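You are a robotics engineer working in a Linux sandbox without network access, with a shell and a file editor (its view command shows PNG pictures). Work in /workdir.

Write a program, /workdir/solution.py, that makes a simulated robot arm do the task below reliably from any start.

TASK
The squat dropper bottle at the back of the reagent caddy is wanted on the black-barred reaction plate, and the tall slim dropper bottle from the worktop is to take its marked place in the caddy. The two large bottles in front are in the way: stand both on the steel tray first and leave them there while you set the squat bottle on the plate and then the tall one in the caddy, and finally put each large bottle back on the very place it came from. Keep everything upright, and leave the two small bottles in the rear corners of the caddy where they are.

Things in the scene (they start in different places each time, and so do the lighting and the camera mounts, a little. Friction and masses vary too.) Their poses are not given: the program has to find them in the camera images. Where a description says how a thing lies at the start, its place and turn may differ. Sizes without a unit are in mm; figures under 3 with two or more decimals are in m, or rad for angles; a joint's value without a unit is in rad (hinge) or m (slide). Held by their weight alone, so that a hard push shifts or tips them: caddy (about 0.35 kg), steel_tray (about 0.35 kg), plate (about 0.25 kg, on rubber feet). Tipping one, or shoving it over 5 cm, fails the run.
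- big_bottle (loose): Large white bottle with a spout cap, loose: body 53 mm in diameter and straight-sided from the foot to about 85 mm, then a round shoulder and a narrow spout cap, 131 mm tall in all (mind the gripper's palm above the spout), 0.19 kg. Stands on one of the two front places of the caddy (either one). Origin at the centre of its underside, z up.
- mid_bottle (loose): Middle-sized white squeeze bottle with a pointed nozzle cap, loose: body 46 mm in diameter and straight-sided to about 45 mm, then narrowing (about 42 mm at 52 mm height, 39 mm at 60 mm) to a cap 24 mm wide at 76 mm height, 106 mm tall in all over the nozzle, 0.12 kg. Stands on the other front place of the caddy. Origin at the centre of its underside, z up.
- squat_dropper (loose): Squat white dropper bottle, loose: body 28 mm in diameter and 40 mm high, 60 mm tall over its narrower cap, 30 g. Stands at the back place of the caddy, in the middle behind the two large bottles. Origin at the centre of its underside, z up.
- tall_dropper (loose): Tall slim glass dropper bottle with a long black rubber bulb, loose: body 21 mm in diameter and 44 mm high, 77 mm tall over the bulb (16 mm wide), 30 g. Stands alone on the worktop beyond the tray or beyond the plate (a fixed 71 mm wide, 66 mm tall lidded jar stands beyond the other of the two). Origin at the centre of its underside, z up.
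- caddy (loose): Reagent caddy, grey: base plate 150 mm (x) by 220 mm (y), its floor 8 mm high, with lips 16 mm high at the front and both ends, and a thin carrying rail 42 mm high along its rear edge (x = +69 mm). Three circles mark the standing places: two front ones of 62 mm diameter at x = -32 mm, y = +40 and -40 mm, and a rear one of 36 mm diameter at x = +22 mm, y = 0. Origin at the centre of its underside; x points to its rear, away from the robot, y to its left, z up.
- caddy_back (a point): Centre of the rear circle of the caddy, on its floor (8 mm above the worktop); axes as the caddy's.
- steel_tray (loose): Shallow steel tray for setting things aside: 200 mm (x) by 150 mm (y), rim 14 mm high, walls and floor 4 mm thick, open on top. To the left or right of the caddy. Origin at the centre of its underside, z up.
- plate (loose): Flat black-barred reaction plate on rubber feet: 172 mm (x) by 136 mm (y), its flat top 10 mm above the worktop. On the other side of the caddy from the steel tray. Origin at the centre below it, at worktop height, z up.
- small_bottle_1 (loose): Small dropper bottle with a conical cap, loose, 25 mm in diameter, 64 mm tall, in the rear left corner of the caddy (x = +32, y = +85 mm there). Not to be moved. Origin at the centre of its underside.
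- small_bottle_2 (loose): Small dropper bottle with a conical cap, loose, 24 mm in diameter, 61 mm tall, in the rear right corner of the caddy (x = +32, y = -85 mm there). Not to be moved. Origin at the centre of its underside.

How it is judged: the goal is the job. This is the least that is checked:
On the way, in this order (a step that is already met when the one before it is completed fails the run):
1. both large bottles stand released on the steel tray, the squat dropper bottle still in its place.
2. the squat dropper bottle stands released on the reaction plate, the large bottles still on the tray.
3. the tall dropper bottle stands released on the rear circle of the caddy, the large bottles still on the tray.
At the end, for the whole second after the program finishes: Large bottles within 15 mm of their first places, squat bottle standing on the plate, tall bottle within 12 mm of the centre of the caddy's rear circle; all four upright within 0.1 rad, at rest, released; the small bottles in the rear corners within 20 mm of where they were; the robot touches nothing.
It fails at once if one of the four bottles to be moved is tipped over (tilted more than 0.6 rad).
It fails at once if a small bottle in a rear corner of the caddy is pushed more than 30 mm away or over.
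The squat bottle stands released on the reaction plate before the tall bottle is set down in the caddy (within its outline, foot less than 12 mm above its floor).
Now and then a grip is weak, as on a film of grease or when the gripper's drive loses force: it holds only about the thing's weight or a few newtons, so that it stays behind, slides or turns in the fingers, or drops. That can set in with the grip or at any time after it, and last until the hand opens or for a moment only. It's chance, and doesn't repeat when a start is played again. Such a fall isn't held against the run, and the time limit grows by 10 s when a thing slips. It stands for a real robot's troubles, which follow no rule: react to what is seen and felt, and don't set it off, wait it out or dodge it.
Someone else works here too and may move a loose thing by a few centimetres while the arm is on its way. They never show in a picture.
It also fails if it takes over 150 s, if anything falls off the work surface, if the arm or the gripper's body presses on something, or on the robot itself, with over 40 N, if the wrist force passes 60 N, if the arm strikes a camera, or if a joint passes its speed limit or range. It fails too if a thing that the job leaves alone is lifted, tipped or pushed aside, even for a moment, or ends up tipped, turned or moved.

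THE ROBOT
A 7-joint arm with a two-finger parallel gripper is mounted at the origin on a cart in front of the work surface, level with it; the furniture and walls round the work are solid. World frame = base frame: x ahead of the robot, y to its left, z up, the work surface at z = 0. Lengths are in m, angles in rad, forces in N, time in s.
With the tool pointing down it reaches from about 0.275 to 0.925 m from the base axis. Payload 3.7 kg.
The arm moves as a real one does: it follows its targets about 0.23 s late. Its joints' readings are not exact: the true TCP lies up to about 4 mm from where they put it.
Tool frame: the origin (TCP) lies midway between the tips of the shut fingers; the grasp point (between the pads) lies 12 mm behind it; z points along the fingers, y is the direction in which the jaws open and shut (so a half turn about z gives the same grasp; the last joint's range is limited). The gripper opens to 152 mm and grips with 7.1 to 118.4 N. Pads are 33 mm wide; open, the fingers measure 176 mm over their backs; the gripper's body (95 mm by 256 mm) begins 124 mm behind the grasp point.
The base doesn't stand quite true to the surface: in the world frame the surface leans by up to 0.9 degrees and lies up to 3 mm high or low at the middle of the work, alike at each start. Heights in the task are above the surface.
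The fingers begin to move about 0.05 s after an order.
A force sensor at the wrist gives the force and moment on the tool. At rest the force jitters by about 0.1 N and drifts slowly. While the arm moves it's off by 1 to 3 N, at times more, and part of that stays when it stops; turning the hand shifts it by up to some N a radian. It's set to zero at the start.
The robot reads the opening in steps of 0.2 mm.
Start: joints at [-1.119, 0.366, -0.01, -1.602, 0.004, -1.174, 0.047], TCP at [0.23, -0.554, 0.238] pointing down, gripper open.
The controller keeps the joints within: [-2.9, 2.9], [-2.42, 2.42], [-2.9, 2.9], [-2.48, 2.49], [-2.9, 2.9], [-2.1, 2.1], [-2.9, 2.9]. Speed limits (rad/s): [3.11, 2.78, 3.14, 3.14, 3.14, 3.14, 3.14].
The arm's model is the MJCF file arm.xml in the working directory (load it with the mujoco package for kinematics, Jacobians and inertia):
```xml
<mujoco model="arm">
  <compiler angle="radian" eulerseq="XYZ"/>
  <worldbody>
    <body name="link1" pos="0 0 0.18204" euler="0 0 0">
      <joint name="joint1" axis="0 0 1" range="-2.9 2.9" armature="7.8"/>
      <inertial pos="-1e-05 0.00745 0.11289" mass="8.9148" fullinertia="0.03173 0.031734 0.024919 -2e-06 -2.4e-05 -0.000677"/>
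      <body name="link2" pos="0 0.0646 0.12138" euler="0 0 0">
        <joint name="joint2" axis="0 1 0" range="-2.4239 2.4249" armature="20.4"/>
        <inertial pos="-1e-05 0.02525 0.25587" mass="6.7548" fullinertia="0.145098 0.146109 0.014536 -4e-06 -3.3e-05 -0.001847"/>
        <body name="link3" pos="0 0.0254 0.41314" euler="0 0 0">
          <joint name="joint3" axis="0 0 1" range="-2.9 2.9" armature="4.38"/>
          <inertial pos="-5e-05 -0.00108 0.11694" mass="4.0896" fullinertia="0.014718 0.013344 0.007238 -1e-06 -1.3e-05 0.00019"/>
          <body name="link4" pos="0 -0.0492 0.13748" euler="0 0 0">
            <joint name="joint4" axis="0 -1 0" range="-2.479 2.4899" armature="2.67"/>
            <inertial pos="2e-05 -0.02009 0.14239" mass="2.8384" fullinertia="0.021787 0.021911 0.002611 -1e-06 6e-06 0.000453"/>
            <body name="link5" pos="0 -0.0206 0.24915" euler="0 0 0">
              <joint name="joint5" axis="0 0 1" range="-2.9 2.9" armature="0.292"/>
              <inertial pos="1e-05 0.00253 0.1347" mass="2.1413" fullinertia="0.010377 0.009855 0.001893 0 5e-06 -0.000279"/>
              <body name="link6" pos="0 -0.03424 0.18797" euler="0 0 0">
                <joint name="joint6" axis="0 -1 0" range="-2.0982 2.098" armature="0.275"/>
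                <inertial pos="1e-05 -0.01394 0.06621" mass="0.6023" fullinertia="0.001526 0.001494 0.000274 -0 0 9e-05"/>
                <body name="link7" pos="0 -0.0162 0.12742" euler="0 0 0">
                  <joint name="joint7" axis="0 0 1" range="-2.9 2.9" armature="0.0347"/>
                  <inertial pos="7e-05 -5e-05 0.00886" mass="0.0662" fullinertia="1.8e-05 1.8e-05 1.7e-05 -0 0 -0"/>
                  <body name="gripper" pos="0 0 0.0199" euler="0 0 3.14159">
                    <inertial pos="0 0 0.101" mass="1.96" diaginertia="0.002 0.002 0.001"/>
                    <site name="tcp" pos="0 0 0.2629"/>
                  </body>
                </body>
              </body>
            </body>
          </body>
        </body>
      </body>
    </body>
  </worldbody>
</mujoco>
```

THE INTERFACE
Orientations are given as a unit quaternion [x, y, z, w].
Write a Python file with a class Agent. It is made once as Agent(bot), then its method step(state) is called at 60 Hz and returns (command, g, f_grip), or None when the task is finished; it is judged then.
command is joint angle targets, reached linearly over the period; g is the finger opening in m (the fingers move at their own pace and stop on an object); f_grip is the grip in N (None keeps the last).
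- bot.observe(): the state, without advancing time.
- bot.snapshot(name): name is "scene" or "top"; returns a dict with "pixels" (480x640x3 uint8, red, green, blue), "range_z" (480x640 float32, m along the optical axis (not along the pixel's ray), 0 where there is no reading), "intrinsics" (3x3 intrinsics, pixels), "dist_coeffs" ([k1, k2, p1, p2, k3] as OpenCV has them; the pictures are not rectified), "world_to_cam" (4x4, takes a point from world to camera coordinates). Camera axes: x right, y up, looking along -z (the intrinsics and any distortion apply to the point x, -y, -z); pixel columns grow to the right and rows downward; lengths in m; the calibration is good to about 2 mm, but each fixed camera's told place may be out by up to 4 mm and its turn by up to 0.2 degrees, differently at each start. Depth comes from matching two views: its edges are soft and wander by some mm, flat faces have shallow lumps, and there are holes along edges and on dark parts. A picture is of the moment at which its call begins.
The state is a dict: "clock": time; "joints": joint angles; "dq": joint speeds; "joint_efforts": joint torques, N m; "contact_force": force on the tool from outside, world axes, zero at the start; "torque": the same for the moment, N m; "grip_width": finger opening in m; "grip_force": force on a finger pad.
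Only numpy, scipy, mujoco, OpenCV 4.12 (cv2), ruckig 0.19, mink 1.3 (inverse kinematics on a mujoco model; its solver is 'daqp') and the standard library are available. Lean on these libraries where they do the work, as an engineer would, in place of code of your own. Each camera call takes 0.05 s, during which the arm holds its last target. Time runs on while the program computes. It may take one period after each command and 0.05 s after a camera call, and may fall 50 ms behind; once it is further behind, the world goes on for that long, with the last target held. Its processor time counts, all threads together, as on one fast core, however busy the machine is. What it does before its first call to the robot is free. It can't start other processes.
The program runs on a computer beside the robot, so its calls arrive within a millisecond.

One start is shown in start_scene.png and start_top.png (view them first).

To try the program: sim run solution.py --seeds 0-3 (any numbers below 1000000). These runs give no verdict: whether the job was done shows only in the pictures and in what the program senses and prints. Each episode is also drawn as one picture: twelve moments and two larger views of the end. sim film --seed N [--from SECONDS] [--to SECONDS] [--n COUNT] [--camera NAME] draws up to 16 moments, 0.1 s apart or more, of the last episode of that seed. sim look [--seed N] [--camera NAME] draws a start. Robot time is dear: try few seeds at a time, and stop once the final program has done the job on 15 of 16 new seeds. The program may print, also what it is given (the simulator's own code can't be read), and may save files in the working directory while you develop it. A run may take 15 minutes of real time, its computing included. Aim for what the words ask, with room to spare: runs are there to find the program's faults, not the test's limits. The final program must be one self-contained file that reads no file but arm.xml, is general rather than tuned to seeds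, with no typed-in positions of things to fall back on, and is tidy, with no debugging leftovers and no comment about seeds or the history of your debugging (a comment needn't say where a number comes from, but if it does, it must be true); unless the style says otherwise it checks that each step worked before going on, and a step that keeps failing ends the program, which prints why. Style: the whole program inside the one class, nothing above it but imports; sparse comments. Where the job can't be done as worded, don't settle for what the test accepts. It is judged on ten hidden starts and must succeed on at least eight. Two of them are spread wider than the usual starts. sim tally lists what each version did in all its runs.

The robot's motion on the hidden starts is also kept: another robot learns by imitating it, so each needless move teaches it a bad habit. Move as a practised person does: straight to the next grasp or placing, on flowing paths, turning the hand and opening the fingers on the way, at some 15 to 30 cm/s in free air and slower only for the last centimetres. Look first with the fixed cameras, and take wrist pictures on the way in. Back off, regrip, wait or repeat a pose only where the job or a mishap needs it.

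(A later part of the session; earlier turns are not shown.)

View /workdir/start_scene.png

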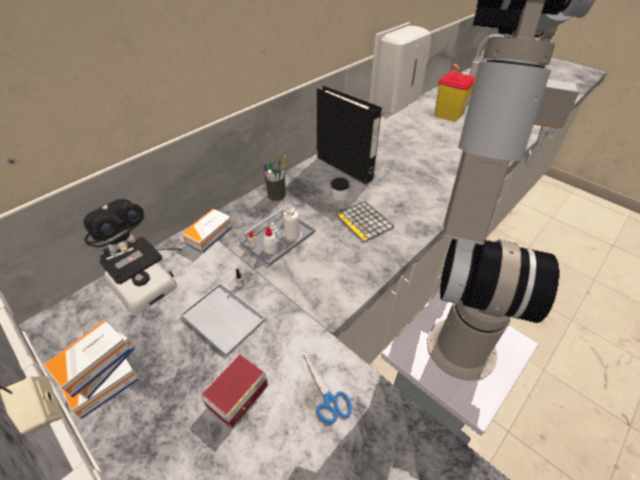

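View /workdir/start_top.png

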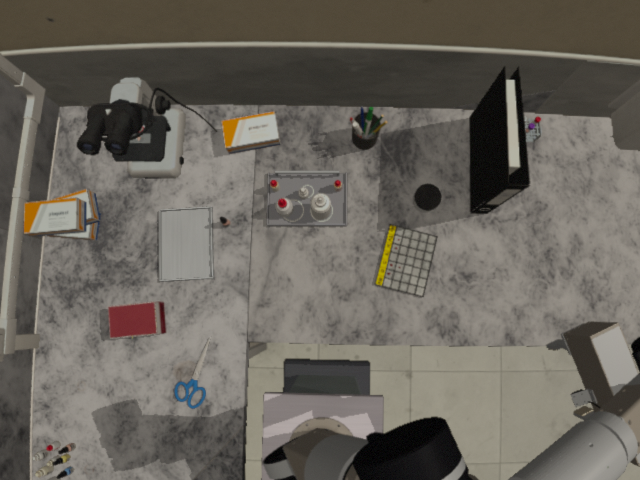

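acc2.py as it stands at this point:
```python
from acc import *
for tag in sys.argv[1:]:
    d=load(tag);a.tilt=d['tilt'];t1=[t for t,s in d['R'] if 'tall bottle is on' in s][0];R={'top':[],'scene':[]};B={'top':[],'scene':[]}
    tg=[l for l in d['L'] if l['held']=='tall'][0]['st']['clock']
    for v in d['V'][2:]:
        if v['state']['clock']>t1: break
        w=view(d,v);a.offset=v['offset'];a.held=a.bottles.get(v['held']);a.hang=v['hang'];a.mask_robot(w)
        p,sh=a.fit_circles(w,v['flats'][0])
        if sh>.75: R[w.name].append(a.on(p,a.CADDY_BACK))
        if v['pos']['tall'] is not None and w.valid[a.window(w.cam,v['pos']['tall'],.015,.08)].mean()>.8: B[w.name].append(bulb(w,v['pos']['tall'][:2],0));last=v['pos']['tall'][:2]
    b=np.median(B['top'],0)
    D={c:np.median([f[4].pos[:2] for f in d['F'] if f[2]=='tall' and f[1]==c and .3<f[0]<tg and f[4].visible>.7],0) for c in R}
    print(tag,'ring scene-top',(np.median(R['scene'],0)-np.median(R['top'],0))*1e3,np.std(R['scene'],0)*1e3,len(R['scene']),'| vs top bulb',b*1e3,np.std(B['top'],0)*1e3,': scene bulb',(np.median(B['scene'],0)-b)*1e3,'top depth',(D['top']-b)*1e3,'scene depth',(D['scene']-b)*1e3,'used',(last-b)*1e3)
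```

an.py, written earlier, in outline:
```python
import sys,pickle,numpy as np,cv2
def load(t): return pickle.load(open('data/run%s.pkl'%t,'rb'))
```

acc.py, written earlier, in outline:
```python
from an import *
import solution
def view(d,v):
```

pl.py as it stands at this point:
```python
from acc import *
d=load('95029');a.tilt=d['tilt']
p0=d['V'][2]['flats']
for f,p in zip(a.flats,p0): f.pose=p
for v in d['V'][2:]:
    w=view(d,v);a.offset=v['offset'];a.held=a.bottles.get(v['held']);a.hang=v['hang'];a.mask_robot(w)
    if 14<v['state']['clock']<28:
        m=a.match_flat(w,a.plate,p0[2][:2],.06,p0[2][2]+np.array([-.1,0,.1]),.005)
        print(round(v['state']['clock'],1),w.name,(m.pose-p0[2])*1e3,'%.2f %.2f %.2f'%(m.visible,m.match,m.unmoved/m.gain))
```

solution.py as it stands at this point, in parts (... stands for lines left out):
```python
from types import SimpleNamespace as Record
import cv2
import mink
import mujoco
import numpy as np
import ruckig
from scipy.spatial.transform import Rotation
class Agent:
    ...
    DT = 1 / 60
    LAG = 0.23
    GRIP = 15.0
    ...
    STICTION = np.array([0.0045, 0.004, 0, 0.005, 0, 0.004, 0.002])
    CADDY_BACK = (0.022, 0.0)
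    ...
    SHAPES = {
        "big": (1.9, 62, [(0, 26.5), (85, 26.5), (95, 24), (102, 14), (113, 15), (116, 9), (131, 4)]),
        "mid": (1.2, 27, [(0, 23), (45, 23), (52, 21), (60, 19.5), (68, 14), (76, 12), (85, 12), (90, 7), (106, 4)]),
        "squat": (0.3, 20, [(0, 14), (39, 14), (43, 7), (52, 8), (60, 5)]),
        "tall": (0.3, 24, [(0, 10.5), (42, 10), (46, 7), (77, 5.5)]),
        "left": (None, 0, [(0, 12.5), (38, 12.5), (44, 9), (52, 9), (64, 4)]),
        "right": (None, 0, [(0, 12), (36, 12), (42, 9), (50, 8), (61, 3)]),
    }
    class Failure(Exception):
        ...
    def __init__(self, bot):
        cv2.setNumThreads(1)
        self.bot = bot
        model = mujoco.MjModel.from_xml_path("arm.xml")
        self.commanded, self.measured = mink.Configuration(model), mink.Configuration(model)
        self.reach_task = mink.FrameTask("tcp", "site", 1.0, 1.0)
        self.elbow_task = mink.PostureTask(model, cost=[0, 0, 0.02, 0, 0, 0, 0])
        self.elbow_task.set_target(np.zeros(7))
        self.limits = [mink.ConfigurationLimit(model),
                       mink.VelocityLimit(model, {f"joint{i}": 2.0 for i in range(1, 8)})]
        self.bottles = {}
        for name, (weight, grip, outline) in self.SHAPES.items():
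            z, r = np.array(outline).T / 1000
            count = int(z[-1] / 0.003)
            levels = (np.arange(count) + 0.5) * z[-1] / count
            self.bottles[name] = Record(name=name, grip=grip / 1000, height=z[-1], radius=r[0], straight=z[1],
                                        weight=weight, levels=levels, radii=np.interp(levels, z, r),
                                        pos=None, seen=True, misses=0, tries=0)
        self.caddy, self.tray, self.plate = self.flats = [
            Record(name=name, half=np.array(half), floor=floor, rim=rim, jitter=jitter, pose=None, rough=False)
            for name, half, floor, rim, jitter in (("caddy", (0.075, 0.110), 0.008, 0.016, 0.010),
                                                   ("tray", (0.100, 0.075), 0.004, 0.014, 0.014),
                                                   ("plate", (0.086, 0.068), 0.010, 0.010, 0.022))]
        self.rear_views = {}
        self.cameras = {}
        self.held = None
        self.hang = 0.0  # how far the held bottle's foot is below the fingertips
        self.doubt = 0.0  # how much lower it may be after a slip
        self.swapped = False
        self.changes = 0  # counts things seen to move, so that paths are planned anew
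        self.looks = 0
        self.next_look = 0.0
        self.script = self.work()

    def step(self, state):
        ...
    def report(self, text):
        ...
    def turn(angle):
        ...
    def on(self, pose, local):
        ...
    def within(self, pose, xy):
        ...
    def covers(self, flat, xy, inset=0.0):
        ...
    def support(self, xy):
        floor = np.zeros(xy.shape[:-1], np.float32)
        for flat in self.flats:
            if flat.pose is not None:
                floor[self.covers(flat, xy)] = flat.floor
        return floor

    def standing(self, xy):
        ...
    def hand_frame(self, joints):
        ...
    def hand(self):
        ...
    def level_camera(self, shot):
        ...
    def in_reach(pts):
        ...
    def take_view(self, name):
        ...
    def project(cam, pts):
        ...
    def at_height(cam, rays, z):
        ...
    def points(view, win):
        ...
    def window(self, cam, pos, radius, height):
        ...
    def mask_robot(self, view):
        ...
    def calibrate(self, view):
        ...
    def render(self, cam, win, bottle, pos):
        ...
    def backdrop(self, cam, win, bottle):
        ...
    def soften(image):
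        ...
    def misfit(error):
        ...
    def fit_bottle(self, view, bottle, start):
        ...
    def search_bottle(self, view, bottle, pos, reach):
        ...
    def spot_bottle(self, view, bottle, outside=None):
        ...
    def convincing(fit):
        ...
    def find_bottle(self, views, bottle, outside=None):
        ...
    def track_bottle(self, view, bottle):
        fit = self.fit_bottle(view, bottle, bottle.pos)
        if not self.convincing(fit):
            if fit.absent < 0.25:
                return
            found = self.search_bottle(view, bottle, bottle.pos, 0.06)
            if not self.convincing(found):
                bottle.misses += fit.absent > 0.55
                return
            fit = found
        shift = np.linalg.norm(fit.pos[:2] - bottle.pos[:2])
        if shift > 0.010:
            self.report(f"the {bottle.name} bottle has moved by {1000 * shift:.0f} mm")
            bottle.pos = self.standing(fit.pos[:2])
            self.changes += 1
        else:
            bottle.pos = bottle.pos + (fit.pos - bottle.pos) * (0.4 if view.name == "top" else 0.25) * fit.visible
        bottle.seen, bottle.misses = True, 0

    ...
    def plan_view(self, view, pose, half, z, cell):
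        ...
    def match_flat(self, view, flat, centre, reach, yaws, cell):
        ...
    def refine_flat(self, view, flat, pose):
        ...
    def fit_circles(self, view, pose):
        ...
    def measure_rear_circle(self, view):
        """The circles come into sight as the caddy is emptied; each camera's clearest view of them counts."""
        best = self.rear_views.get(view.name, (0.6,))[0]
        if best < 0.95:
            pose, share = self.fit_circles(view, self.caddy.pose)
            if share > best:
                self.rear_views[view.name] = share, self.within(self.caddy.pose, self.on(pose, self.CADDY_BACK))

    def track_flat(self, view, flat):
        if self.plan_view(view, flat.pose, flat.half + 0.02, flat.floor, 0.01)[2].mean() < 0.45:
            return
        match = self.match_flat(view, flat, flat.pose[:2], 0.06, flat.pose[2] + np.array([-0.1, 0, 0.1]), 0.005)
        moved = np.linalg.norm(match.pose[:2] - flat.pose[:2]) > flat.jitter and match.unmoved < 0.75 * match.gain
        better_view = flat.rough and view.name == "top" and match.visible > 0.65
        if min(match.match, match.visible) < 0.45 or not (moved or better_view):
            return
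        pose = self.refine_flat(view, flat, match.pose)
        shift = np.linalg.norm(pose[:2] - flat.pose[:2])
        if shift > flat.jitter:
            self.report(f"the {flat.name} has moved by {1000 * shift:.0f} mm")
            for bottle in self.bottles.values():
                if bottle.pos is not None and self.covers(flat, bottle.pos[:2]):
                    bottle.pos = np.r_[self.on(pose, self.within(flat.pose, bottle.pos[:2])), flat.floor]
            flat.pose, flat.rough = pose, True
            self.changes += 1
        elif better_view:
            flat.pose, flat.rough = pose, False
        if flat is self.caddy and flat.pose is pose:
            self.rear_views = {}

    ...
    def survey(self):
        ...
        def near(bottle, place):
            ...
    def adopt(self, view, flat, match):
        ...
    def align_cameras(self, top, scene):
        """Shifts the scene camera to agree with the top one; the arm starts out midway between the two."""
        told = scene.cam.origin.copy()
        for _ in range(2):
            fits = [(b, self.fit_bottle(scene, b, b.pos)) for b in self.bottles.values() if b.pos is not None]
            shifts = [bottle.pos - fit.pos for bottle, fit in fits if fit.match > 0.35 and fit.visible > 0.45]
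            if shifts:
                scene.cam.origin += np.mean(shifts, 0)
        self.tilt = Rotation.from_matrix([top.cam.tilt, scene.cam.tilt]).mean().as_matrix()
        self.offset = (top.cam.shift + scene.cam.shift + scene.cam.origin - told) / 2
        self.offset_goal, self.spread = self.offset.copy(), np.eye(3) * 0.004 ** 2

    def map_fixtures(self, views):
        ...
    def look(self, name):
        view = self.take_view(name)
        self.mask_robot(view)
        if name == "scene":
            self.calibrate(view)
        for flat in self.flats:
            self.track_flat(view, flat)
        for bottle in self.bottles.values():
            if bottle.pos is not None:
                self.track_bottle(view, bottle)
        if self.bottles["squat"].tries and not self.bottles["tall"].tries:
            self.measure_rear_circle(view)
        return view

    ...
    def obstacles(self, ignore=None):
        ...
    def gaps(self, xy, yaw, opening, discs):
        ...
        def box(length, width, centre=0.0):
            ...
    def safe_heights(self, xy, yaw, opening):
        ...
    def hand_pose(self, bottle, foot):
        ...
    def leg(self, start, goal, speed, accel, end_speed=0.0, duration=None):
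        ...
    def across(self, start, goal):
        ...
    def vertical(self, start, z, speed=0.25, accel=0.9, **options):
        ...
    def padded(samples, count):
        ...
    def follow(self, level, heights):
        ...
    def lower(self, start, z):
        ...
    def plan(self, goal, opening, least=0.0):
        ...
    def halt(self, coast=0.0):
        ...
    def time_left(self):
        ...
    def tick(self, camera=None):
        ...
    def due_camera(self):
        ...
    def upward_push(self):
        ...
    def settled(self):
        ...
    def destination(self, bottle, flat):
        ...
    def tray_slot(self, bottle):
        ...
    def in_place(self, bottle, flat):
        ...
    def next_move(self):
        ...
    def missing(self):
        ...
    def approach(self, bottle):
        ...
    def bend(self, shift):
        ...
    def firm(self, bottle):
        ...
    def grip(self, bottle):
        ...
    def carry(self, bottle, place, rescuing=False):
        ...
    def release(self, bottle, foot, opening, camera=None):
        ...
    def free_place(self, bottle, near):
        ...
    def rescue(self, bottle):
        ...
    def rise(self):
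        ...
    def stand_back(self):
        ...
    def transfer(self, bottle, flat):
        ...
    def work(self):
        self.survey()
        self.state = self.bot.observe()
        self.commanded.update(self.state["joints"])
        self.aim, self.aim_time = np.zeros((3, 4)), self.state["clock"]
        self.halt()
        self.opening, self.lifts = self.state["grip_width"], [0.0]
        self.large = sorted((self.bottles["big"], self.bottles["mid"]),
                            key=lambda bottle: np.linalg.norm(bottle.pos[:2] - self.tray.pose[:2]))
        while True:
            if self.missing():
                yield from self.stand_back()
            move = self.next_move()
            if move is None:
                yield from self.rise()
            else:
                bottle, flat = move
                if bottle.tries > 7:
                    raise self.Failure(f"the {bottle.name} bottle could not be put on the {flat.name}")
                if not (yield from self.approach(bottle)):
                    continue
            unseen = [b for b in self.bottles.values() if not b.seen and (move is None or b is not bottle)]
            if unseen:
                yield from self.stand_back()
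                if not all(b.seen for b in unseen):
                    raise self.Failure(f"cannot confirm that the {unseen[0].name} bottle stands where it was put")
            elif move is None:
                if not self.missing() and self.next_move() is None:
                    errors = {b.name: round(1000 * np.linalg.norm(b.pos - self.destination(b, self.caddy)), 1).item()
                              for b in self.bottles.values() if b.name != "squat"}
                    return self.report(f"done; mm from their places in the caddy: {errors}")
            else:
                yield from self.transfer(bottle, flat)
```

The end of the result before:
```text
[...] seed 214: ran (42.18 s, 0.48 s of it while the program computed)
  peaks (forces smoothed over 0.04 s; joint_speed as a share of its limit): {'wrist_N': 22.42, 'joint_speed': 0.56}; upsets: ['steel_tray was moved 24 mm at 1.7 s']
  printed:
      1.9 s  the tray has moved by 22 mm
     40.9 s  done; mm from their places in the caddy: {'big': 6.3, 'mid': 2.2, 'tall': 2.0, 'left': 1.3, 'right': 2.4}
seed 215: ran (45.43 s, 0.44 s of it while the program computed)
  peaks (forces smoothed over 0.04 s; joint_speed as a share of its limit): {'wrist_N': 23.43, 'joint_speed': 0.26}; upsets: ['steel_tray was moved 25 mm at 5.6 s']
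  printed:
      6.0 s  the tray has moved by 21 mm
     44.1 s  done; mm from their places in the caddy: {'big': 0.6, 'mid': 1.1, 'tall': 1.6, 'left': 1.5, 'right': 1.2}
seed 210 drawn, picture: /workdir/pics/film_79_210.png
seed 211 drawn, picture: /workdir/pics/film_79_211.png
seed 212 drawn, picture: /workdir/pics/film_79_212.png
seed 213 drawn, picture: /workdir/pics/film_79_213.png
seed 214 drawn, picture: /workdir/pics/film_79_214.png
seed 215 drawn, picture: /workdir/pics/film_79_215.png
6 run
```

```bash
cd /workdir; python mkdev.py; sim run dev.py --seeds 212 | tee o.txt; T=$(grep -oP 'log \K\d+' o.txt); python acc.py $T; python acc2.py $T; python - <<E
from an import *
d=load('$T')
for f in d['F']:
    if f[2]=='tall' and 25<f[0]<42 and f[4].visible>.2: print(round(f[0],1),f[1],f[3][:2]*1e3,f[4].pos[:2]*1e3,'vis %.2f abs %.2f m %.2f e %.1f'%(f[4].visible,f[4].absent,f[4].match,f[4].error*1e3))
for c in('top','scene'):
  for n in('big','mid','squat','left','right'): print(c,n,np.median([f[4].pos[:2] for f in d['F'] if f[2]==n and f[1]==c and .3<f[0]<3],0)*1e3)
E
```

View /workdir/pics/a.png

```text
seed 212: ran (43.84 s, 1.24 s of it while the program computed)
  peaks (forces smoothed over 0.04 s; joint_speed as a share of its limit): {'wrist_N': 20.01, 'joint_speed': 0.47}
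  printed:
      7.8 s  set the big bottle down on the tray
     14.7 s  set the mid bottle down on the tray
     20.9 s  set the squat bottle down on the plate
     27.4 s  set the tall bottle down on the caddy
     34.0 s  set the mid bottle down on the caddy
     40.7 s  set the big bottle down on the caddy
     41.8 s  done; mm from their places in the caddy: {'big': 0.3, 'mid': 6.1, 'tall': 1.8, 'left': 3.0, 'right': 3.4}
    log 12239 rear {'scene': (np.float32(0.9583333), array([0.02499753, 0.00432999])), 'top': (np.float32(1.0), array([0.02299753, 0.00032999]))} final {'big': [0.3, 0.1], 'mid': [-6.0, -0.9], 'tall': [1.3, -1.2], 'left': [1.2, -2.7], 'right': [-2.1, 2.6]} offset [ 0.1  6.6 -6.2]
seed 212 drawn, picture: /workdir/pics/film_80_212.png
1 run
27.7 scene [666.6  72.3] [664.1  72.4] vis 0.82 abs 0.01 m 0.81 e 3.4
27.9 top [666.1  72.3] [668.1  70.7] vis 0.32 abs 0.01 m 0.76 e 3.7
28.2 scene [666.1  72.3] [665.4  72.6] vis 0.85 abs 0.12 m 0.60 e 3.9
28.7 scene [665.9  72.4] [664.7  73.1] vis 0.93 abs 0.05 m 0.73 e 2.7
28.9 top [665.6  72.6] [667.4  69.6] vis 0.90 abs 0.04 m 0.70 e 3.0
29.2 scene [666.3  71.5] [666.5  73. ] vis 0.83 abs 0.09 m 0.70 e 3.6
29.4 scene [666.3  71.8] [665.8  70.5] vis 0.77 abs 0.06 m 0.73 e 3.2
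29.7 scene [666.2  71.6] [666.1  73.7] vis 0.92 abs 0.07 m 0.69 e 3.1
29.9 scene [666.2  72.1] [665.5  72.1] vis 0.76 abs 0.05 m 0.77 e 3.4
31.6 scene [666.1  72.1] [665.5  73. ] vis 0.85 abs 0.04 m 0.78 e 3.4
31.9 top [665.9  72.3] [666.9  70.9] vis 0.85 abs 0.15 m 0.52 e 3.6
32.1 scene [666.3  71.8] [664.6  73.4] vis 0.86 abs 0.05 m 0.73 e 2.9
32.6 scene [665.9  72.1] [665.5  72.5] vis 0.95 abs 0.08 m 0.71 e 3.3
34.1 scene [665.8  72.2] [669.9  68.9] vis 0.53 abs 0.09 m 0.53 e 9.3
34.6 scene [666.3  71.8] [666.1  71.8] vis 0.52 abs 0.14 m 0.44 e 8.3
35.1 scene [666.3  71.8] [666.6  72.2] vis 0.74 abs 0.12 m 0.56 e 6.1
35.6 scene [666.4  71.9] [664.5  72.7] vis 0.73 abs 0.14 m 0.52 e 5.2
35.9 top [666.  72.] [667.1  70.5] vis 0.91 abs 0.05 m 0.72 e 2.8
36.1 scene [666.4  71.5] [666.7  73.2] vis 0.85 abs 0.12 m 0.57 e 4.7
36.4 scene [666.5  71.8] [670.6  70.5] vis 0.80 abs 0.15 m 0.45 e 5.9
36.6 scene [667.3  71.6] [667.5  71.7] vis 0.78 abs 0.08 m 0.63 e 5.1
36.9 scene [667.3  71.6] [667.2  71. ] vis 0.80 abs 0.21 m 0.39 e 5.4
38.5 scene [667.3  71.5] [669.   69.2] vis 0.68 abs 0.23 m 0.31 e 6.5
38.8 top [667.6  71.1] [667.2  70.7] vis 0.93 abs 0.12 m 0.63 e 3.5
39.0 scene [667.4  70.9] [665.2  72.7] vis 0.81 abs 0.08 m 0.66 e 4.1
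39.2 top [667.   71.3] [668.6  71.4] vis 0.88 abs 0.04 m 0.79 e 2.7
39.5 scene [667.6  71.3] [668.9  71.3] vis 0.75 abs 0.14 m 0.57 e 4.3
41.2 scene [667.8  71.3] [668.4  69.7] vis 0.80 abs 0.21 m 0.38 e 5.9
41.5 scene [667.9  71. ] [668.8  69.5] vis 0.73 abs 0.15 m 0.48 e 5.2
41.7 scene [668.1  70.7] [667.   72.3] vis 0.86 abs 0.13 m 0.57 e 4.7
top big [618.1  22.2]
top mid [607.6 102.1]
top squat [664.3  71.1]
top left [661.4 162.3]
top right [692.8 -12.4]
scene big [618.9  24.9]
scene mid [606.3 104.1]
scene squat [662.5  71. ]
scene left [660.8 159.5]
scene right [692.   -9.3]
Traceback (most recent call last):
  File "/workdir/acc.py", line 14, in <module>
    t1=[t for t,s in d['R'] if 'tall bottle is on' in s][0]
       ~~~~~~~~~~~~~~~~~~~~~~~~~~~~~~~~~~~~~~~~~~~~~~~~~^^^
IndexError: list index out of range
Traceback (most recent call last):
  File "/workdir/acc2.py", line 3, in <module>
    d=load(tag);a.tilt=d['tilt'];t1=[t for t,s in d['R'] if 'tall bottle is on' in s][0];R={'top':[],'scene':[]};B={'top':[],'scene':[]}
                                    ~~~~~~~~~~~~~~~~~~~~~~~~~~~~~~~~~~~~~~~~~~~~~~~~~^^^
IndexError: list index out of range
```

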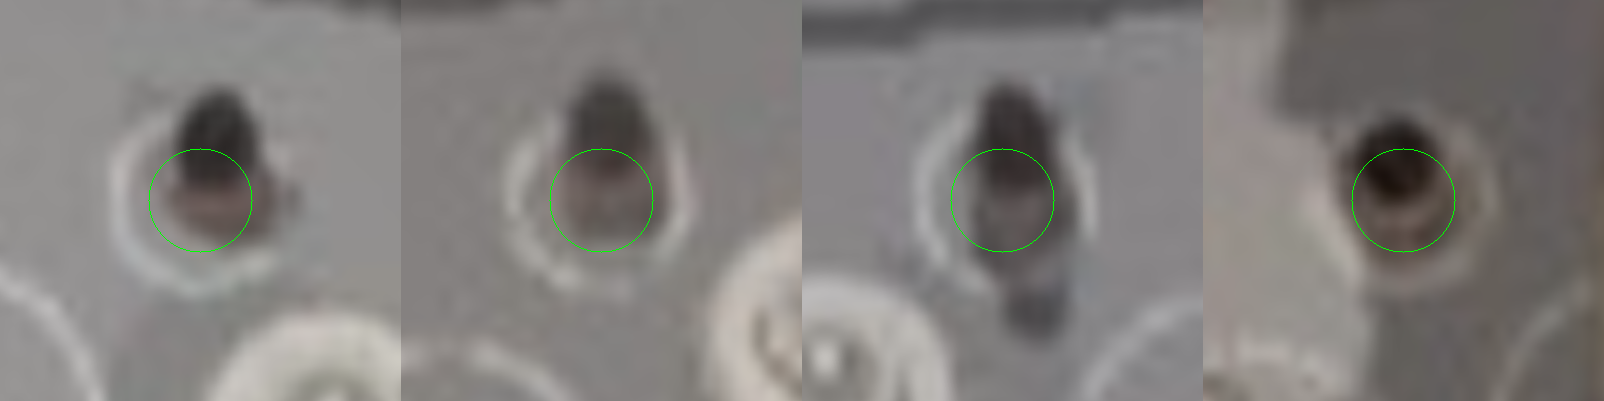

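```bash
cd /workdir; python - <<'E'
s=open('solution.py').read()
a="        if shift > 0.010:\n";assert s.count(a)==1
s=s.replace(a,"        plain = fit.visible > 0.75 and fit.match > 0.55 and fit.error < 0.006\n        if shift > (0.012 if plain else 0.02):\n")
s=s.replace('''                    errors = {b.name: round(1000 * np.linalg.norm(b.pos - self.destination(b, self.caddy)), 1).item()
                              for b in self.bottles.values() if b.name != "squat"}
                    return self.report(f"done; mm from their places in the caddy: {errors}")''','''                    errors = [f"{b.name} {1000 * np.linalg.norm(b.pos - self.destination(b, self.caddy)):.0f} mm"
                              for b in self.bottles.values() if b.name != "squat"]
                    return self.report("done; off their places in the caddy: " + ", ".join(errors))''')
open('solution.py','w').write(s)
E
awk 'length>120{print FNR}' solution.py; sim run solution.py --seeds 300-307 | grep -v "set the\|printed"
```

```text
seed 300: ran (43.91 s, 0.44 s of it while the program computed)
  peaks (forces smoothed over 0.04 s; joint_speed as a share of its limit): {'wrist_N': 24.07, 'joint_speed': 0.44}; upsets: ['steel_tray was moved 15 mm at 1.8 s']
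      2.1 s  the tray has moved by 14 mm
     42.6 s  done; off their places in the caddy: big 5 mm, mid 1 mm, tall 4 mm, left 2 mm, right 0 mm
seed 301: ran (42.76 s, 0.42 s of it while the program computed)
  peaks (forces smoothed over 0.04 s; joint_speed as a share of its limit): {'wrist_N': 21.49, 'joint_speed': 0.34}; upsets: ['steel_tray was moved 23 mm at 1.6 s']
      1.8 s  the tray has moved by 22 mm
     17.4 s  the squat bottle is slipping
     41.5 s  done; off their places in the caddy: big 3 mm, mid 2 mm, tall 4 mm, left 3 mm, right 0 mm
seed 302: ran (39.31 s, 0.46 s of it while the program computed)
  peaks (forces smoothed over 0.04 s; joint_speed as a share of its limit): {'wrist_N': 20.93, 'joint_speed': 0.59}; upsets: ['steel_tray was moved 35 mm at 3.4 s']
      3.6 s  the tray has moved by 32 mm
     38.0 s  done; off their places in the caddy: big 1 mm, mid 1 mm, tall 4 mm, left 3 mm, right 1 mm
seed 303: ran (39.46 s, 0.53 s of it while the program computed)
  peaks (forces smoothed over 0.04 s; joint_speed as a share of its limit): {'wrist_N': 24.73, 'joint_speed': 0.55}
     38.2 s  done; off their places in the caddy: big 6 mm, mid 3 mm, tall 2 mm, left 2 mm, right 1 mm
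seed 304: ran (44.26 s, 0.46 s of it while the program computed)
  peaks (forces smoothed over 0.04 s; joint_speed as a share of its limit): {'wrist_N': 22.82, 'joint_speed': 0.49}
     43.0 s  done; off their places in the caddy: big 4 mm, mid 2 mm, tall 3 mm, left 1 mm, right 1 mm
seed 305: ran (45.08 s, 0.42 s of it while the program computed)
  peaks (forces smoothed over 0.04 s; joint_speed as a share of its limit): {'wrist_N': 21.93, 'joint_speed': 0.44}; upsets: ['steel_tray was moved 32 mm at 1.2 s']
      1.3 s  the tray has moved by 32 mm
     43.8 s  done; off their places in the caddy: big 1 mm, mid 4 mm, tall 4 mm, left 1 mm, right 1 mm
seed 306: ran (40.73 s, 0.45 s of it while the program computed)
  peaks (forces smoothed over 0.04 s; joint_speed as a share of its limit): {'wrist_N': 23.1, 'joint_speed': 0.6}; upsets: ['steel_tray was moved 31 mm at 1.5 s']
      1.6 s  the tray has moved by 27 mm
     39.4 s  done; off their places in the caddy: big 6 mm, mid 1 mm, tall 5 mm, left 1 mm, right 1 mm
seed 307: ran (49.33 s, 0.47 s of it while the program computed)
  peaks (forces smoothed over 0.04 s; joint_speed as a share of its limit): {'wrist_N': 20.42, 'joint_speed': 0.2}
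      0.6 s  the tray has moved by 16 mm
      0.8 s  the tray has moved by 16 mm
      1.6 s  the tray has moved by 15 mm
      2.8 s  the tray has moved by 15 mm
      3.3 s  the tray has moved by 15 mm
      5.9 s  the tray has moved by 15 mm
      6.1 s  the tray has moved by 15 mm
      6.4 s  the tray has moved by 16 mm
      9.1 s  the tray has moved by 18 mm
     10.4 s  the tray has moved by 18 mm
     10.9 s  the tray has moved by 15 mm
     13.4 s  the tray has moved by 15 mm
     14.1 s  the tray has moved by 15 mm
     17.8 s  the tray has moved by 15 mm
     17.8 s  the big bottle has moved by 13 mm
     21.8 s  the tray has moved by 15 mm
     21.8 s  the big bottle has moved by 13 mm
     22.0 s  the tray has moved by 15 mm
     22.3 s  the tray has moved by 15 mm
     22.5 s  the tray has moved by 15 mm
     24.6 s  the tray has moved by 15 mm
     24.6 s  the big bottle has moved by 12 mm
     24.9 s  the tray has moved by 15 mm
     36.0 s  the tray has moved by 48 mm
     36.2 s  the mid bottle has moved by 47 mm
     36.5 s  the tray has moved by 30 mm
     36.8 s  the tray has moved by 17 mm
     36.8 s  the mid bottle has moved by 48 mm
     37.0 s  the tray has moved by 15 mm
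     37.2 s  the tray has moved by 15 mm
     37.5 s  the tray has moved by 15 mm
     37.8 s  the tray has moved by 15 mm
     38.0 s  the tray has moved by 15 mm
     38.2 s  the tray has moved by 16 mm
     40.0 s  the tray has moved by 18 mm
     40.3 s  the tray has moved by 15 mm
     40.5 s  the tray has moved by 15 mm
     40.8 s  the tray has moved by 15 mm
     41.0 s  the tray has moved by 15 mm
     44.8 s  the tray has moved by 18 mm
     45.1 s  the tray has moved by 16 mm
     47.7 s  the tray has moved by 15 mm
     48.0 s  done; off their places in the caddy: big 5 mm, mid 6 mm, tall 5 mm, left 0 mm, right 3 mm
seed 300 drawn, picture: /workdir/pics/film_88_300.png
seed 301 drawn, picture: /workdir/pics/film_88_301.png
seed 302 drawn, picture: /workdir/pics/film_88_302.png
seed 303 drawn, picture: /workdir/pics/film_88_303.png
seed 304 drawn, picture: /workdir/pics/film_88_304.png
seed 305 drawn, picture: /workdir/pics/film_88_305.png
seed 306 drawn, picture: /workdir/pics/film_88_306.png
seed 307 drawn, picture: /workdir/pics/film_88_307.png
8 run
```

```bash
cd /workdir; python mkdev.py; sim run dev.py --seeds 307 > o.txt; grep -c "tray has" o.txt; T=$(grep -oP 'log \K\d+' o.txt); echo $T; cat > pl.py <<'E'
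from acc import *
d=load(sys.argv[1]);a.tilt=d['tilt']
w0=view(d,d['V'][0]);p0=d['V'][2]['flats']
for f,p in zip(a.flats,p0): f.pose=p
a.tray.pose=p=a.refine_flat(w0,a.tray,a.match_flat(w0,a.tray,p0[1][:2],.03,[p0[1][2]],.005).pose);print(p*1e3)
ims=[]
for v in d['V'][:2]:
    w=view(d,v);g,uv,c=a.plan_view(w,p,(.14,.12),.008,.0005)
    h=cv2.applyColorMap(np.clip((cv2.remap(w.height,uv,None,1)+.008)/.025*255,0,255).astype(np.uint8),cv2.COLORMAP_TURBO)
    for im in(cv2.remap(w.pixels,uv,None,2)[...,::-1].copy(),h): cv2.rectangle(im,(90,80),(390,480),(255,255,255));ims.append(im)
cv2.imwrite('pics/c.png',np.hstack(ims))
for v in d['V'][2:]:
    w=view(d,v);a.offset=v['offset'];a.held=a.bottles.get(v['held']);a.hang=v['hang'];a.mask_robot(w)
    m=a.match_flat(w,a.tray,p[:2],.06,p[2]+np.array([-.1,0,.1]),.005)
    if m.visible>.3:print(round(v['state']['clock'],1),w.name,(m.pose-p)*1e3,'%.2f %.2f %.2f'%(m.visible,m.match,m.unmoved/m.gain))
E
python pl.py $T
```

View /workdir/pics/c.png

```text
28
14775
[ 414.9 -417.7  170. ]
0.5 scene [15.  0.  0.] 0.79 0.73 -0.27
0.8 top [0. 0. 0.] 0.98 0.86 1.00
1.0 scene [  15.    0. -100.] 0.80 0.58 -0.54
1.3 top [0. 0. 0.] 0.95 0.96 1.00
1.5 scene [15.  0.  0.] 0.70 0.75 -0.38
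1.8 top [0. 5. 0.] 0.36 1.13 0.75
2.0 scene [10.  0.  0.] 0.64 0.61 -0.11
2.3 top [5. 0. 0.] 0.33 0.87 0.88
2.5 scene [15.  0.  0.] 0.65 0.82 -0.25
2.8 top [0. 0. 0.] 0.98 0.97 1.00
3.0 scene [15.  0.  0.] 0.59 0.70 -0.51
3.3 scene [  15.    0. -100.] 0.55 1.02 -0.15
3.5 scene [15.  0.  0.] 0.51 1.05 -0.21
3.8 scene [15.  5.  0.] 0.45 0.80 -0.46
5.6 scene [15.  5.  0.] 0.48 0.65 -0.61
5.8 top [0. 0. 0.] 0.99 1.12 1.00
6.1 scene [15.  0.  0.] 0.53 0.72 -0.57
6.3 top [0. 0. 0.] 0.71 0.83 1.00
6.6 scene [  55.    5. -100.] 0.33 0.97 0.73
7.1 scene [15.  5.  0.] 0.48 0.90 -0.39
7.3 top [0. 5. 0.] 0.44 0.92 0.88
8.1 top [0. 5. 0.] 0.47 1.00 0.81
8.4 top [0. 5. 0.] 0.47 0.96 0.89
8.6 scene [15.  0.  0.] 0.56 1.01 -0.09
8.9 top [0. 5. 0.] 0.50 0.79 0.70
9.1 scene [  15.    0. -100.] 0.62 0.90 -0.08
9.4 top [5. 5. 0.] 0.41 1.02 0.96
9.6 scene [15.  0.  0.] 0.61 1.06 -0.02
10.1 scene [  15.    0. -100.] 0.63 0.70 -0.23
10.4 top [0. 0. 0.] 0.96 0.83 1.00
10.6 scene [15.  0.  0.] 0.66 0.84 0.05
10.9 scene [15.  0.  0.] 0.67 0.87 0.00
11.1 scene [15.  0.  0.] 0.66 0.97 0.09
11.4 scene [15.  0.  0.] 0.57 0.89 -0.31
13.1 scene [  15.    0. -100.] 0.60 0.82 -0.28
13.4 top [0. 0. 0.] 0.96 0.71 1.00
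13.6 scene [15.  0.  0.] 0.58 0.86 -0.07
13.9 top [0. 0. 0.] 0.93 0.81 1.00
14.1 scene [15.  0.  0.] 0.57 0.85 -0.10
14.4 top [0. 0. 0.] 0.44 1.02 1.00
14.6 scene [  55.    5. -100.] 0.42 0.62 -0.10
15.1 scene [15.  0.  0.] 0.45 1.27 0.23
15.8 top [0. 5. 0.] 0.33 1.09 0.87
16.0 scene [ 15.   0. 100.] 0.39 1.57 0.24
16.3 top [0. 5. 0.] 0.33 1.01 0.93
16.5 scene [15.  5.  0.] 0.44 1.21 0.10
16.8 top [0. 0. 0.] 0.36 1.05 1.00
17.0 scene [15.  5.  0.] 0.44 1.01 -0.01
17.5 scene [15.  0.  0.] 0.43 0.98 0.15
17.8 top [0. 0. 0.] 0.81 1.02 1.00
18.0 scene [15.  5.  0.] 0.44 1.34 0.16
18.3 scene [15.  0.  0.] 0.41 1.25 0.19
18.5 scene [15.  5.  0.] 0.37 0.99 -0.13
18.8 scene [15.  5.  0.] 0.32 1.23 0.06
20.4 scene [ 15.   0. 100.] 0.37 1.39 0.25
20.6 top [0. 0. 0.] 0.89 0.94 1.00
20.9 scene [  15.    5. -100.] 0.47 1.28 0.33
21.1 top [0. 0. 0.] 0.89 0.88 1.00
21.4 scene [10.  0.  0.] 0.53 1.05 0.42
21.6 top [0. 0. 0.] 0.91 0.80 1.00
22.3 top [0. 0. 0.] 0.90 0.80 1.00
22.5 top [0. 0. 0.] 0.90 0.95 1.00
22.8 scene [15.  5.  0.] 0.45 1.15 0.25
23.0 top [0. 0. 0.] 0.90 0.90 1.00
23.3 scene [10.  0.  0.] 0.63 1.15 0.59
23.5 top [0. 0. 0.] 0.90 0.73 1.00
23.8 scene [10.  0.  0.] 0.61 0.89 0.42
24.0 top [0. 0. 0.] 0.90 0.73 1.00
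24.3 scene [15.  5.  0.] 0.53 1.08 0.29
24.5 top [0. 0. 0.] 0.90 1.01 1.00
24.8 scene [10.  0.  0.] 0.39 1.27 0.36
25.0 scene [15.  0.  0.] 0.39 1.48 0.28
25.3 scene [15.  5.  0.] 0.40 1.34 0.15
25.5 scene [15.  0.  0.] 0.36 1.17 0.04
25.8 scene [10.  0.  0.] 0.34 1.01 0.10
27.4 top [0. 0. 0.] 0.61 0.59 1.00
27.6 scene [10.  5.  0.] 0.36 1.18 0.11
27.9 top [0. 0. 0.] 0.89 0.92 1.00
28.1 scene [ 15.   0. 100.] 0.36 1.00 0.25
28.4 top [0. 0. 0.] 0.91 0.81 1.00
28.6 scene [15.  5.  0.] 0.34 1.16 0.17
29.5 top [0. 0. 0.] 0.90 0.86 1.00
30.0 top [0. 0. 0.] 0.90 0.75 1.00
30.3 scene [ 15.   5. 100.] 0.34 1.14 -0.18
30.5 top [0. 0. 0.] 0.90 0.72 1.00
30.8 scene [15.  5.  0.] 0.42 1.38 0.15
31.0 top [0. 0. 0.] 0.90 0.96 1.00
31.3 scene [10.  5.  0.] 0.42 1.38 0.28
31.5 top [0. 0. 0.] 0.60 1.10 1.00
31.8 scene [15.  5.  0.] 0.45 1.35 0.06
32.0 scene [15.  5.  0.] 0.44 1.01 0.12
32.3 scene [15.  0.  0.] 0.44 1.10 0.20
32.5 scene [15.  5.  0.] 0.43 1.14 -0.02
34.3 scene [ 15.   5. 100.] 0.44 1.02 0.19
34.8 scene [  15.    0. -100.] 0.47 0.83 -0.42
35.0 top [-5.  0.  0.] 0.68 0.81 0.92
35.3 scene [15.  0.  0.] 0.60 0.67 -0.37
35.5 top [0. 0. 0.] 0.95 1.00 1.00
35.8 scene [15.  0.  0.] 0.62 0.82 -0.43
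36.0 top [0. 0. 0.] 0.96 0.87 1.00
36.3 scene [  15.    5. -100.] 0.64 0.91 -0.00
36.5 top [0. 0. 0.] 0.95 0.85 1.00
37.3 top [0. 0. 0.] 0.95 0.86 1.00
37.6 top [0. 0. 0.] 0.95 0.82 1.00
37.8 scene [15.  5.  0.] 0.48 0.93 -0.25
38.1 top [0. 0. 0.] 0.95 0.92 1.00
38.3 scene [  20.    0. -100.] 0.69 0.67 -0.20
38.6 top [0. 0. 0.] 0.96 0.94 1.00
38.8 scene [15.  0.  0.] 0.67 0.97 0.18
39.1 top [0. 0. 0.] 0.86 0.77 1.00
39.3 scene [15.  0.  0.] 0.63 0.97 -0.11
39.6 top [0. 0. 0.] 0.31 1.08 1.00
39.8 scene [  15.    0. -100.] 0.52 0.83 0.45
40.1 scene [15.  0.  0.] 0.59 0.88 -0.21
40.3 scene [15.  0.  0.] 0.61 0.69 -0.32
40.6 scene [15.  0.  0.] 0.55 1.25 0.07
42.4 scene [  20.    5. -100.] 0.56 0.71 -0.87
42.9 scene [  50.    0. -100.] 0.38 0.99 0.75
43.1 top [0. 0. 0.] 0.46 1.04 1.00
43.4 scene [15.  0.  0.] 0.56 0.89 -0.34
43.6 top [0. 0. 0.] 0.91 0.89 1.00
43.9 scene [  15.    5. -100.] 0.50 0.95 -0.25
44.1 top [0. 0. 0.] 0.97 0.74 1.00
44.4 scene [15.  5.  0.] 0.42 1.30 -0.14
45.2 top [0. 0. 0.] 0.98 0.75 1.00
46.0 scene [15.  0.  0.] 0.47 0.87 -0.23
46.3 scene [15.  0.  0.] 0.57 0.93 -0.20
46.5 scene [15.  0.  0.] 0.59 0.70 -0.53
46.8 top [0. 0. 0.] 0.98 0.84 1.00
47.0 scene [15.  0.  0.] 0.60 0.91 -0.01
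47.3 scene [15.  0.  0.] 0.60 0.85 -0.30
47.5 scene [15.  0.  0.] 0.55 1.10 -0.12
47.8 scene [  20.    5. -100.] 0.51 0.87 -0.41
48.0 scene [15.  5.  0.] 0.40 0.93 -0.15
50.7 top [5. 0. 0.] 0.99 0.69 0.99
51.6 scene [  15.    5. -100.] 0.48 0.78 -0.56
51.8 scene [15.  0.  0.] 0.56 0.97 -0.11
52.1 scene [  15.    5. -100.] 0.60 0.90 -0.12
```

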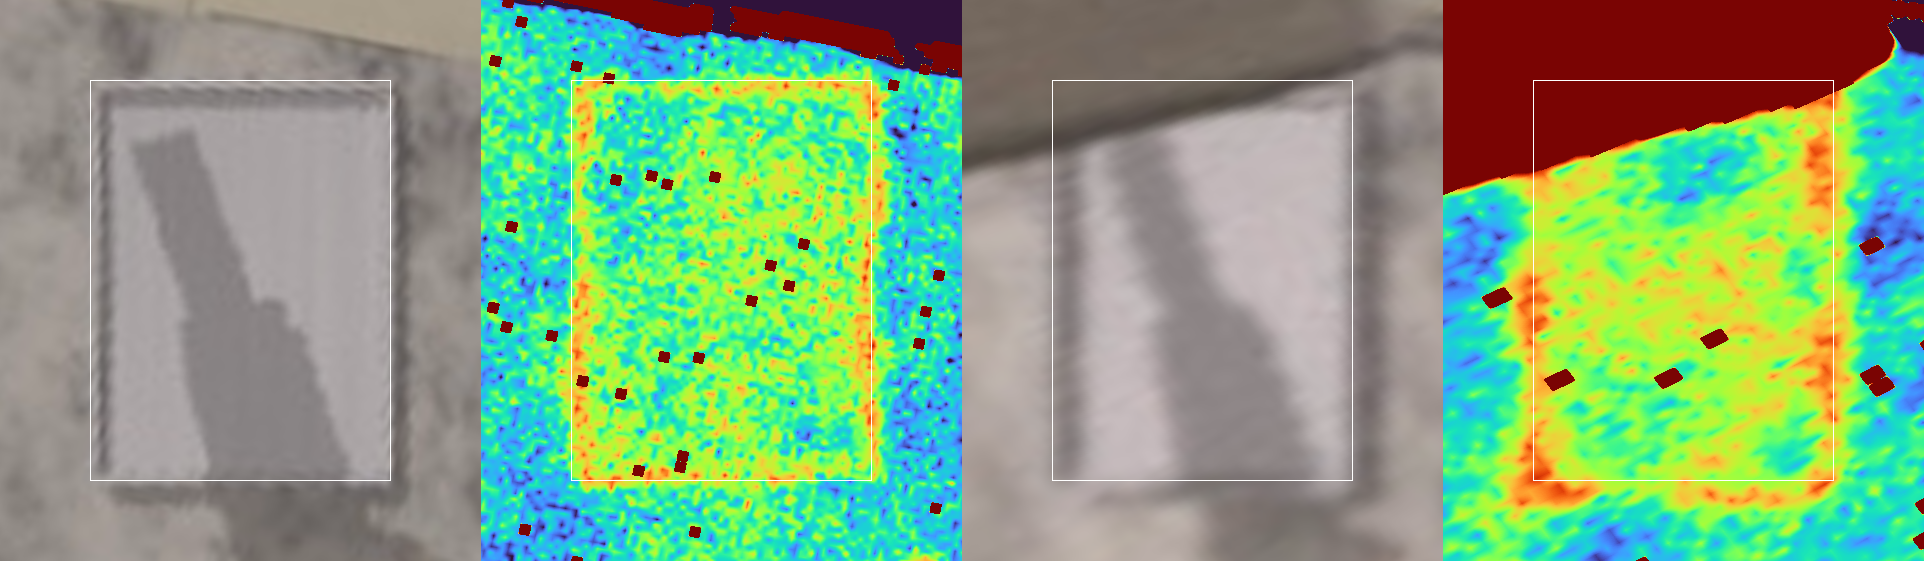

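```bash
cd /workdir; python - <<'E'
s=open('solution.py').read()
def rep(a,b):
    global s
    assert s.count(a)==1,(s.count(a),a); s=s.replace(a,b)
def between(a,b,new):
    global s
    i=s.index(a);j=s.index(b,i) if b else len(s);s=s[:i]+new+s[j:]
rep("jitter=jitter, pose=None, rough=False)","jitter=jitter,\n                   pose=None, rough=False, skew=np.zeros(3), suspected=None)")
between("        match = self.match_flat(view, flat, flat.pose[:2], 0.06","        shift = np.linalg.norm(pose[:2] - flat.pose",'''        skew = flat.skew * (view.name == "scene")
        centre = (flat.pose + skew)[:2]
        match = self.match_flat(view, flat, centre, 0.06, flat.pose[2] + np.array([-0.1, 0, 0.1]), 0.005)
        if min(match.match, match.visible) < 0.45:
            return
        moved = np.linalg.norm(match.pose[:2] - centre) > flat.jitter and match.unmoved < 0.75 * match.gain
        earlier, flat.suspected = flat.suspected, (match.pose - skew)[:2] if moved else None
        if moved and match.visible < 0.6 and (earlier is None or np.linalg.norm(flat.suspected - earlier) > 0.012):
            return
        better_view = flat.rough and view.name == "top" and match.visible > 0.65
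        if not (moved or better_view):
            return
        pose = self.refine_flat(view, flat, match.pose) - skew
''')
rep("    def track_flat(self, view, flat):\n",'    def track_flat(self, view, flat):\n        """Follows a shove; one seen in a half-hidden view has to be seen twice."""\n')
rep("        self.tilt = Rotation.from_matrix","""        for flat in self.flats:
            match = self.match_flat(scene, flat, flat.pose[:2], 0.02, flat.pose[2:], 0.004)
            if min(match.match, match.visible) > 0.35:
                flat.skew[:2] = (self.refine_flat(scene, flat, match.pose) - flat.pose)[:2]
        self.tilt = Rotation.from_matrix""")
rep('''"""Shifts the scene camera to agree with the top one; the arm starts out midway between the two."""''','''"""Shifts the scene camera to agree with the top one, and notes how far off it still sees each flat thing."""''')
open('solution.py','w').write(s)
E
cat > replay.py <<'E'
from acc import *
import glob
for f in sorted(glob.glob('data/run*.pkl')):
    d=pickle.load(open(f,'rb'));print(f,[(round(t,1),s[4:]) for t,s in d['R'] if 'tray has' in s][:2])
    class A(solution.Agent):
        def take_view(s,n):
            v=next(it);s.v=v;s.state=v['state'];w=view(d,v);s.cameras[n]=w.cam
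            if 'held' in v: s.held=s.bottles.get(v['held']);s.hang=v['hang'];s.offset=v['offset']
            return w
    it=iter(d['V']);a=A(None);a.survey();print('   skew',[x.skew[:2]*1e3 for x in a.flats])
    for v in d['V'][2:]:
        w=a.take_view(v['name']);a.mask_robot(w)
        for x in a.flats: a.track_flat(w,x)
E
python replay.py; python t3.py | grep -c "FAIL\|NONE"; awk 'length>120{print FNR}' solution.py
```

```text
data/run12239.pkl []
   skew [array([2.1, 3.4]), array([4., 0.]), array([-1.,  7.])]
data/run14775.pkl [(0.5, 'tray has moved by 15 mm'), (0.8, 'tray has moved by 15 mm')]
   skew [array([4.7, 2. ]), array([13., -4.]), array([3., 0.])]
data/run79211.pkl []
   skew [array([0.3, 1.4]), array([ 3., -4.]), array([-3.,  8.])]
data/run92270.pkl []
   skew [array([ 2. , -0.5]), array([ 0., -4.]), array([0., 0.])]
data/run93640.pkl []
   skew [array([-1.2,  1.9]), array([8., 0.]), array([0., 3.])]
data/run95029.pkl [(3.6, 'tray has moved by 18 mm')]
   skew [array([-2. ,  3.3]), array([ 4., -4.]), array([ 0., 12.])]
  3.6 s  the tray has moved by 15 mm
0
```

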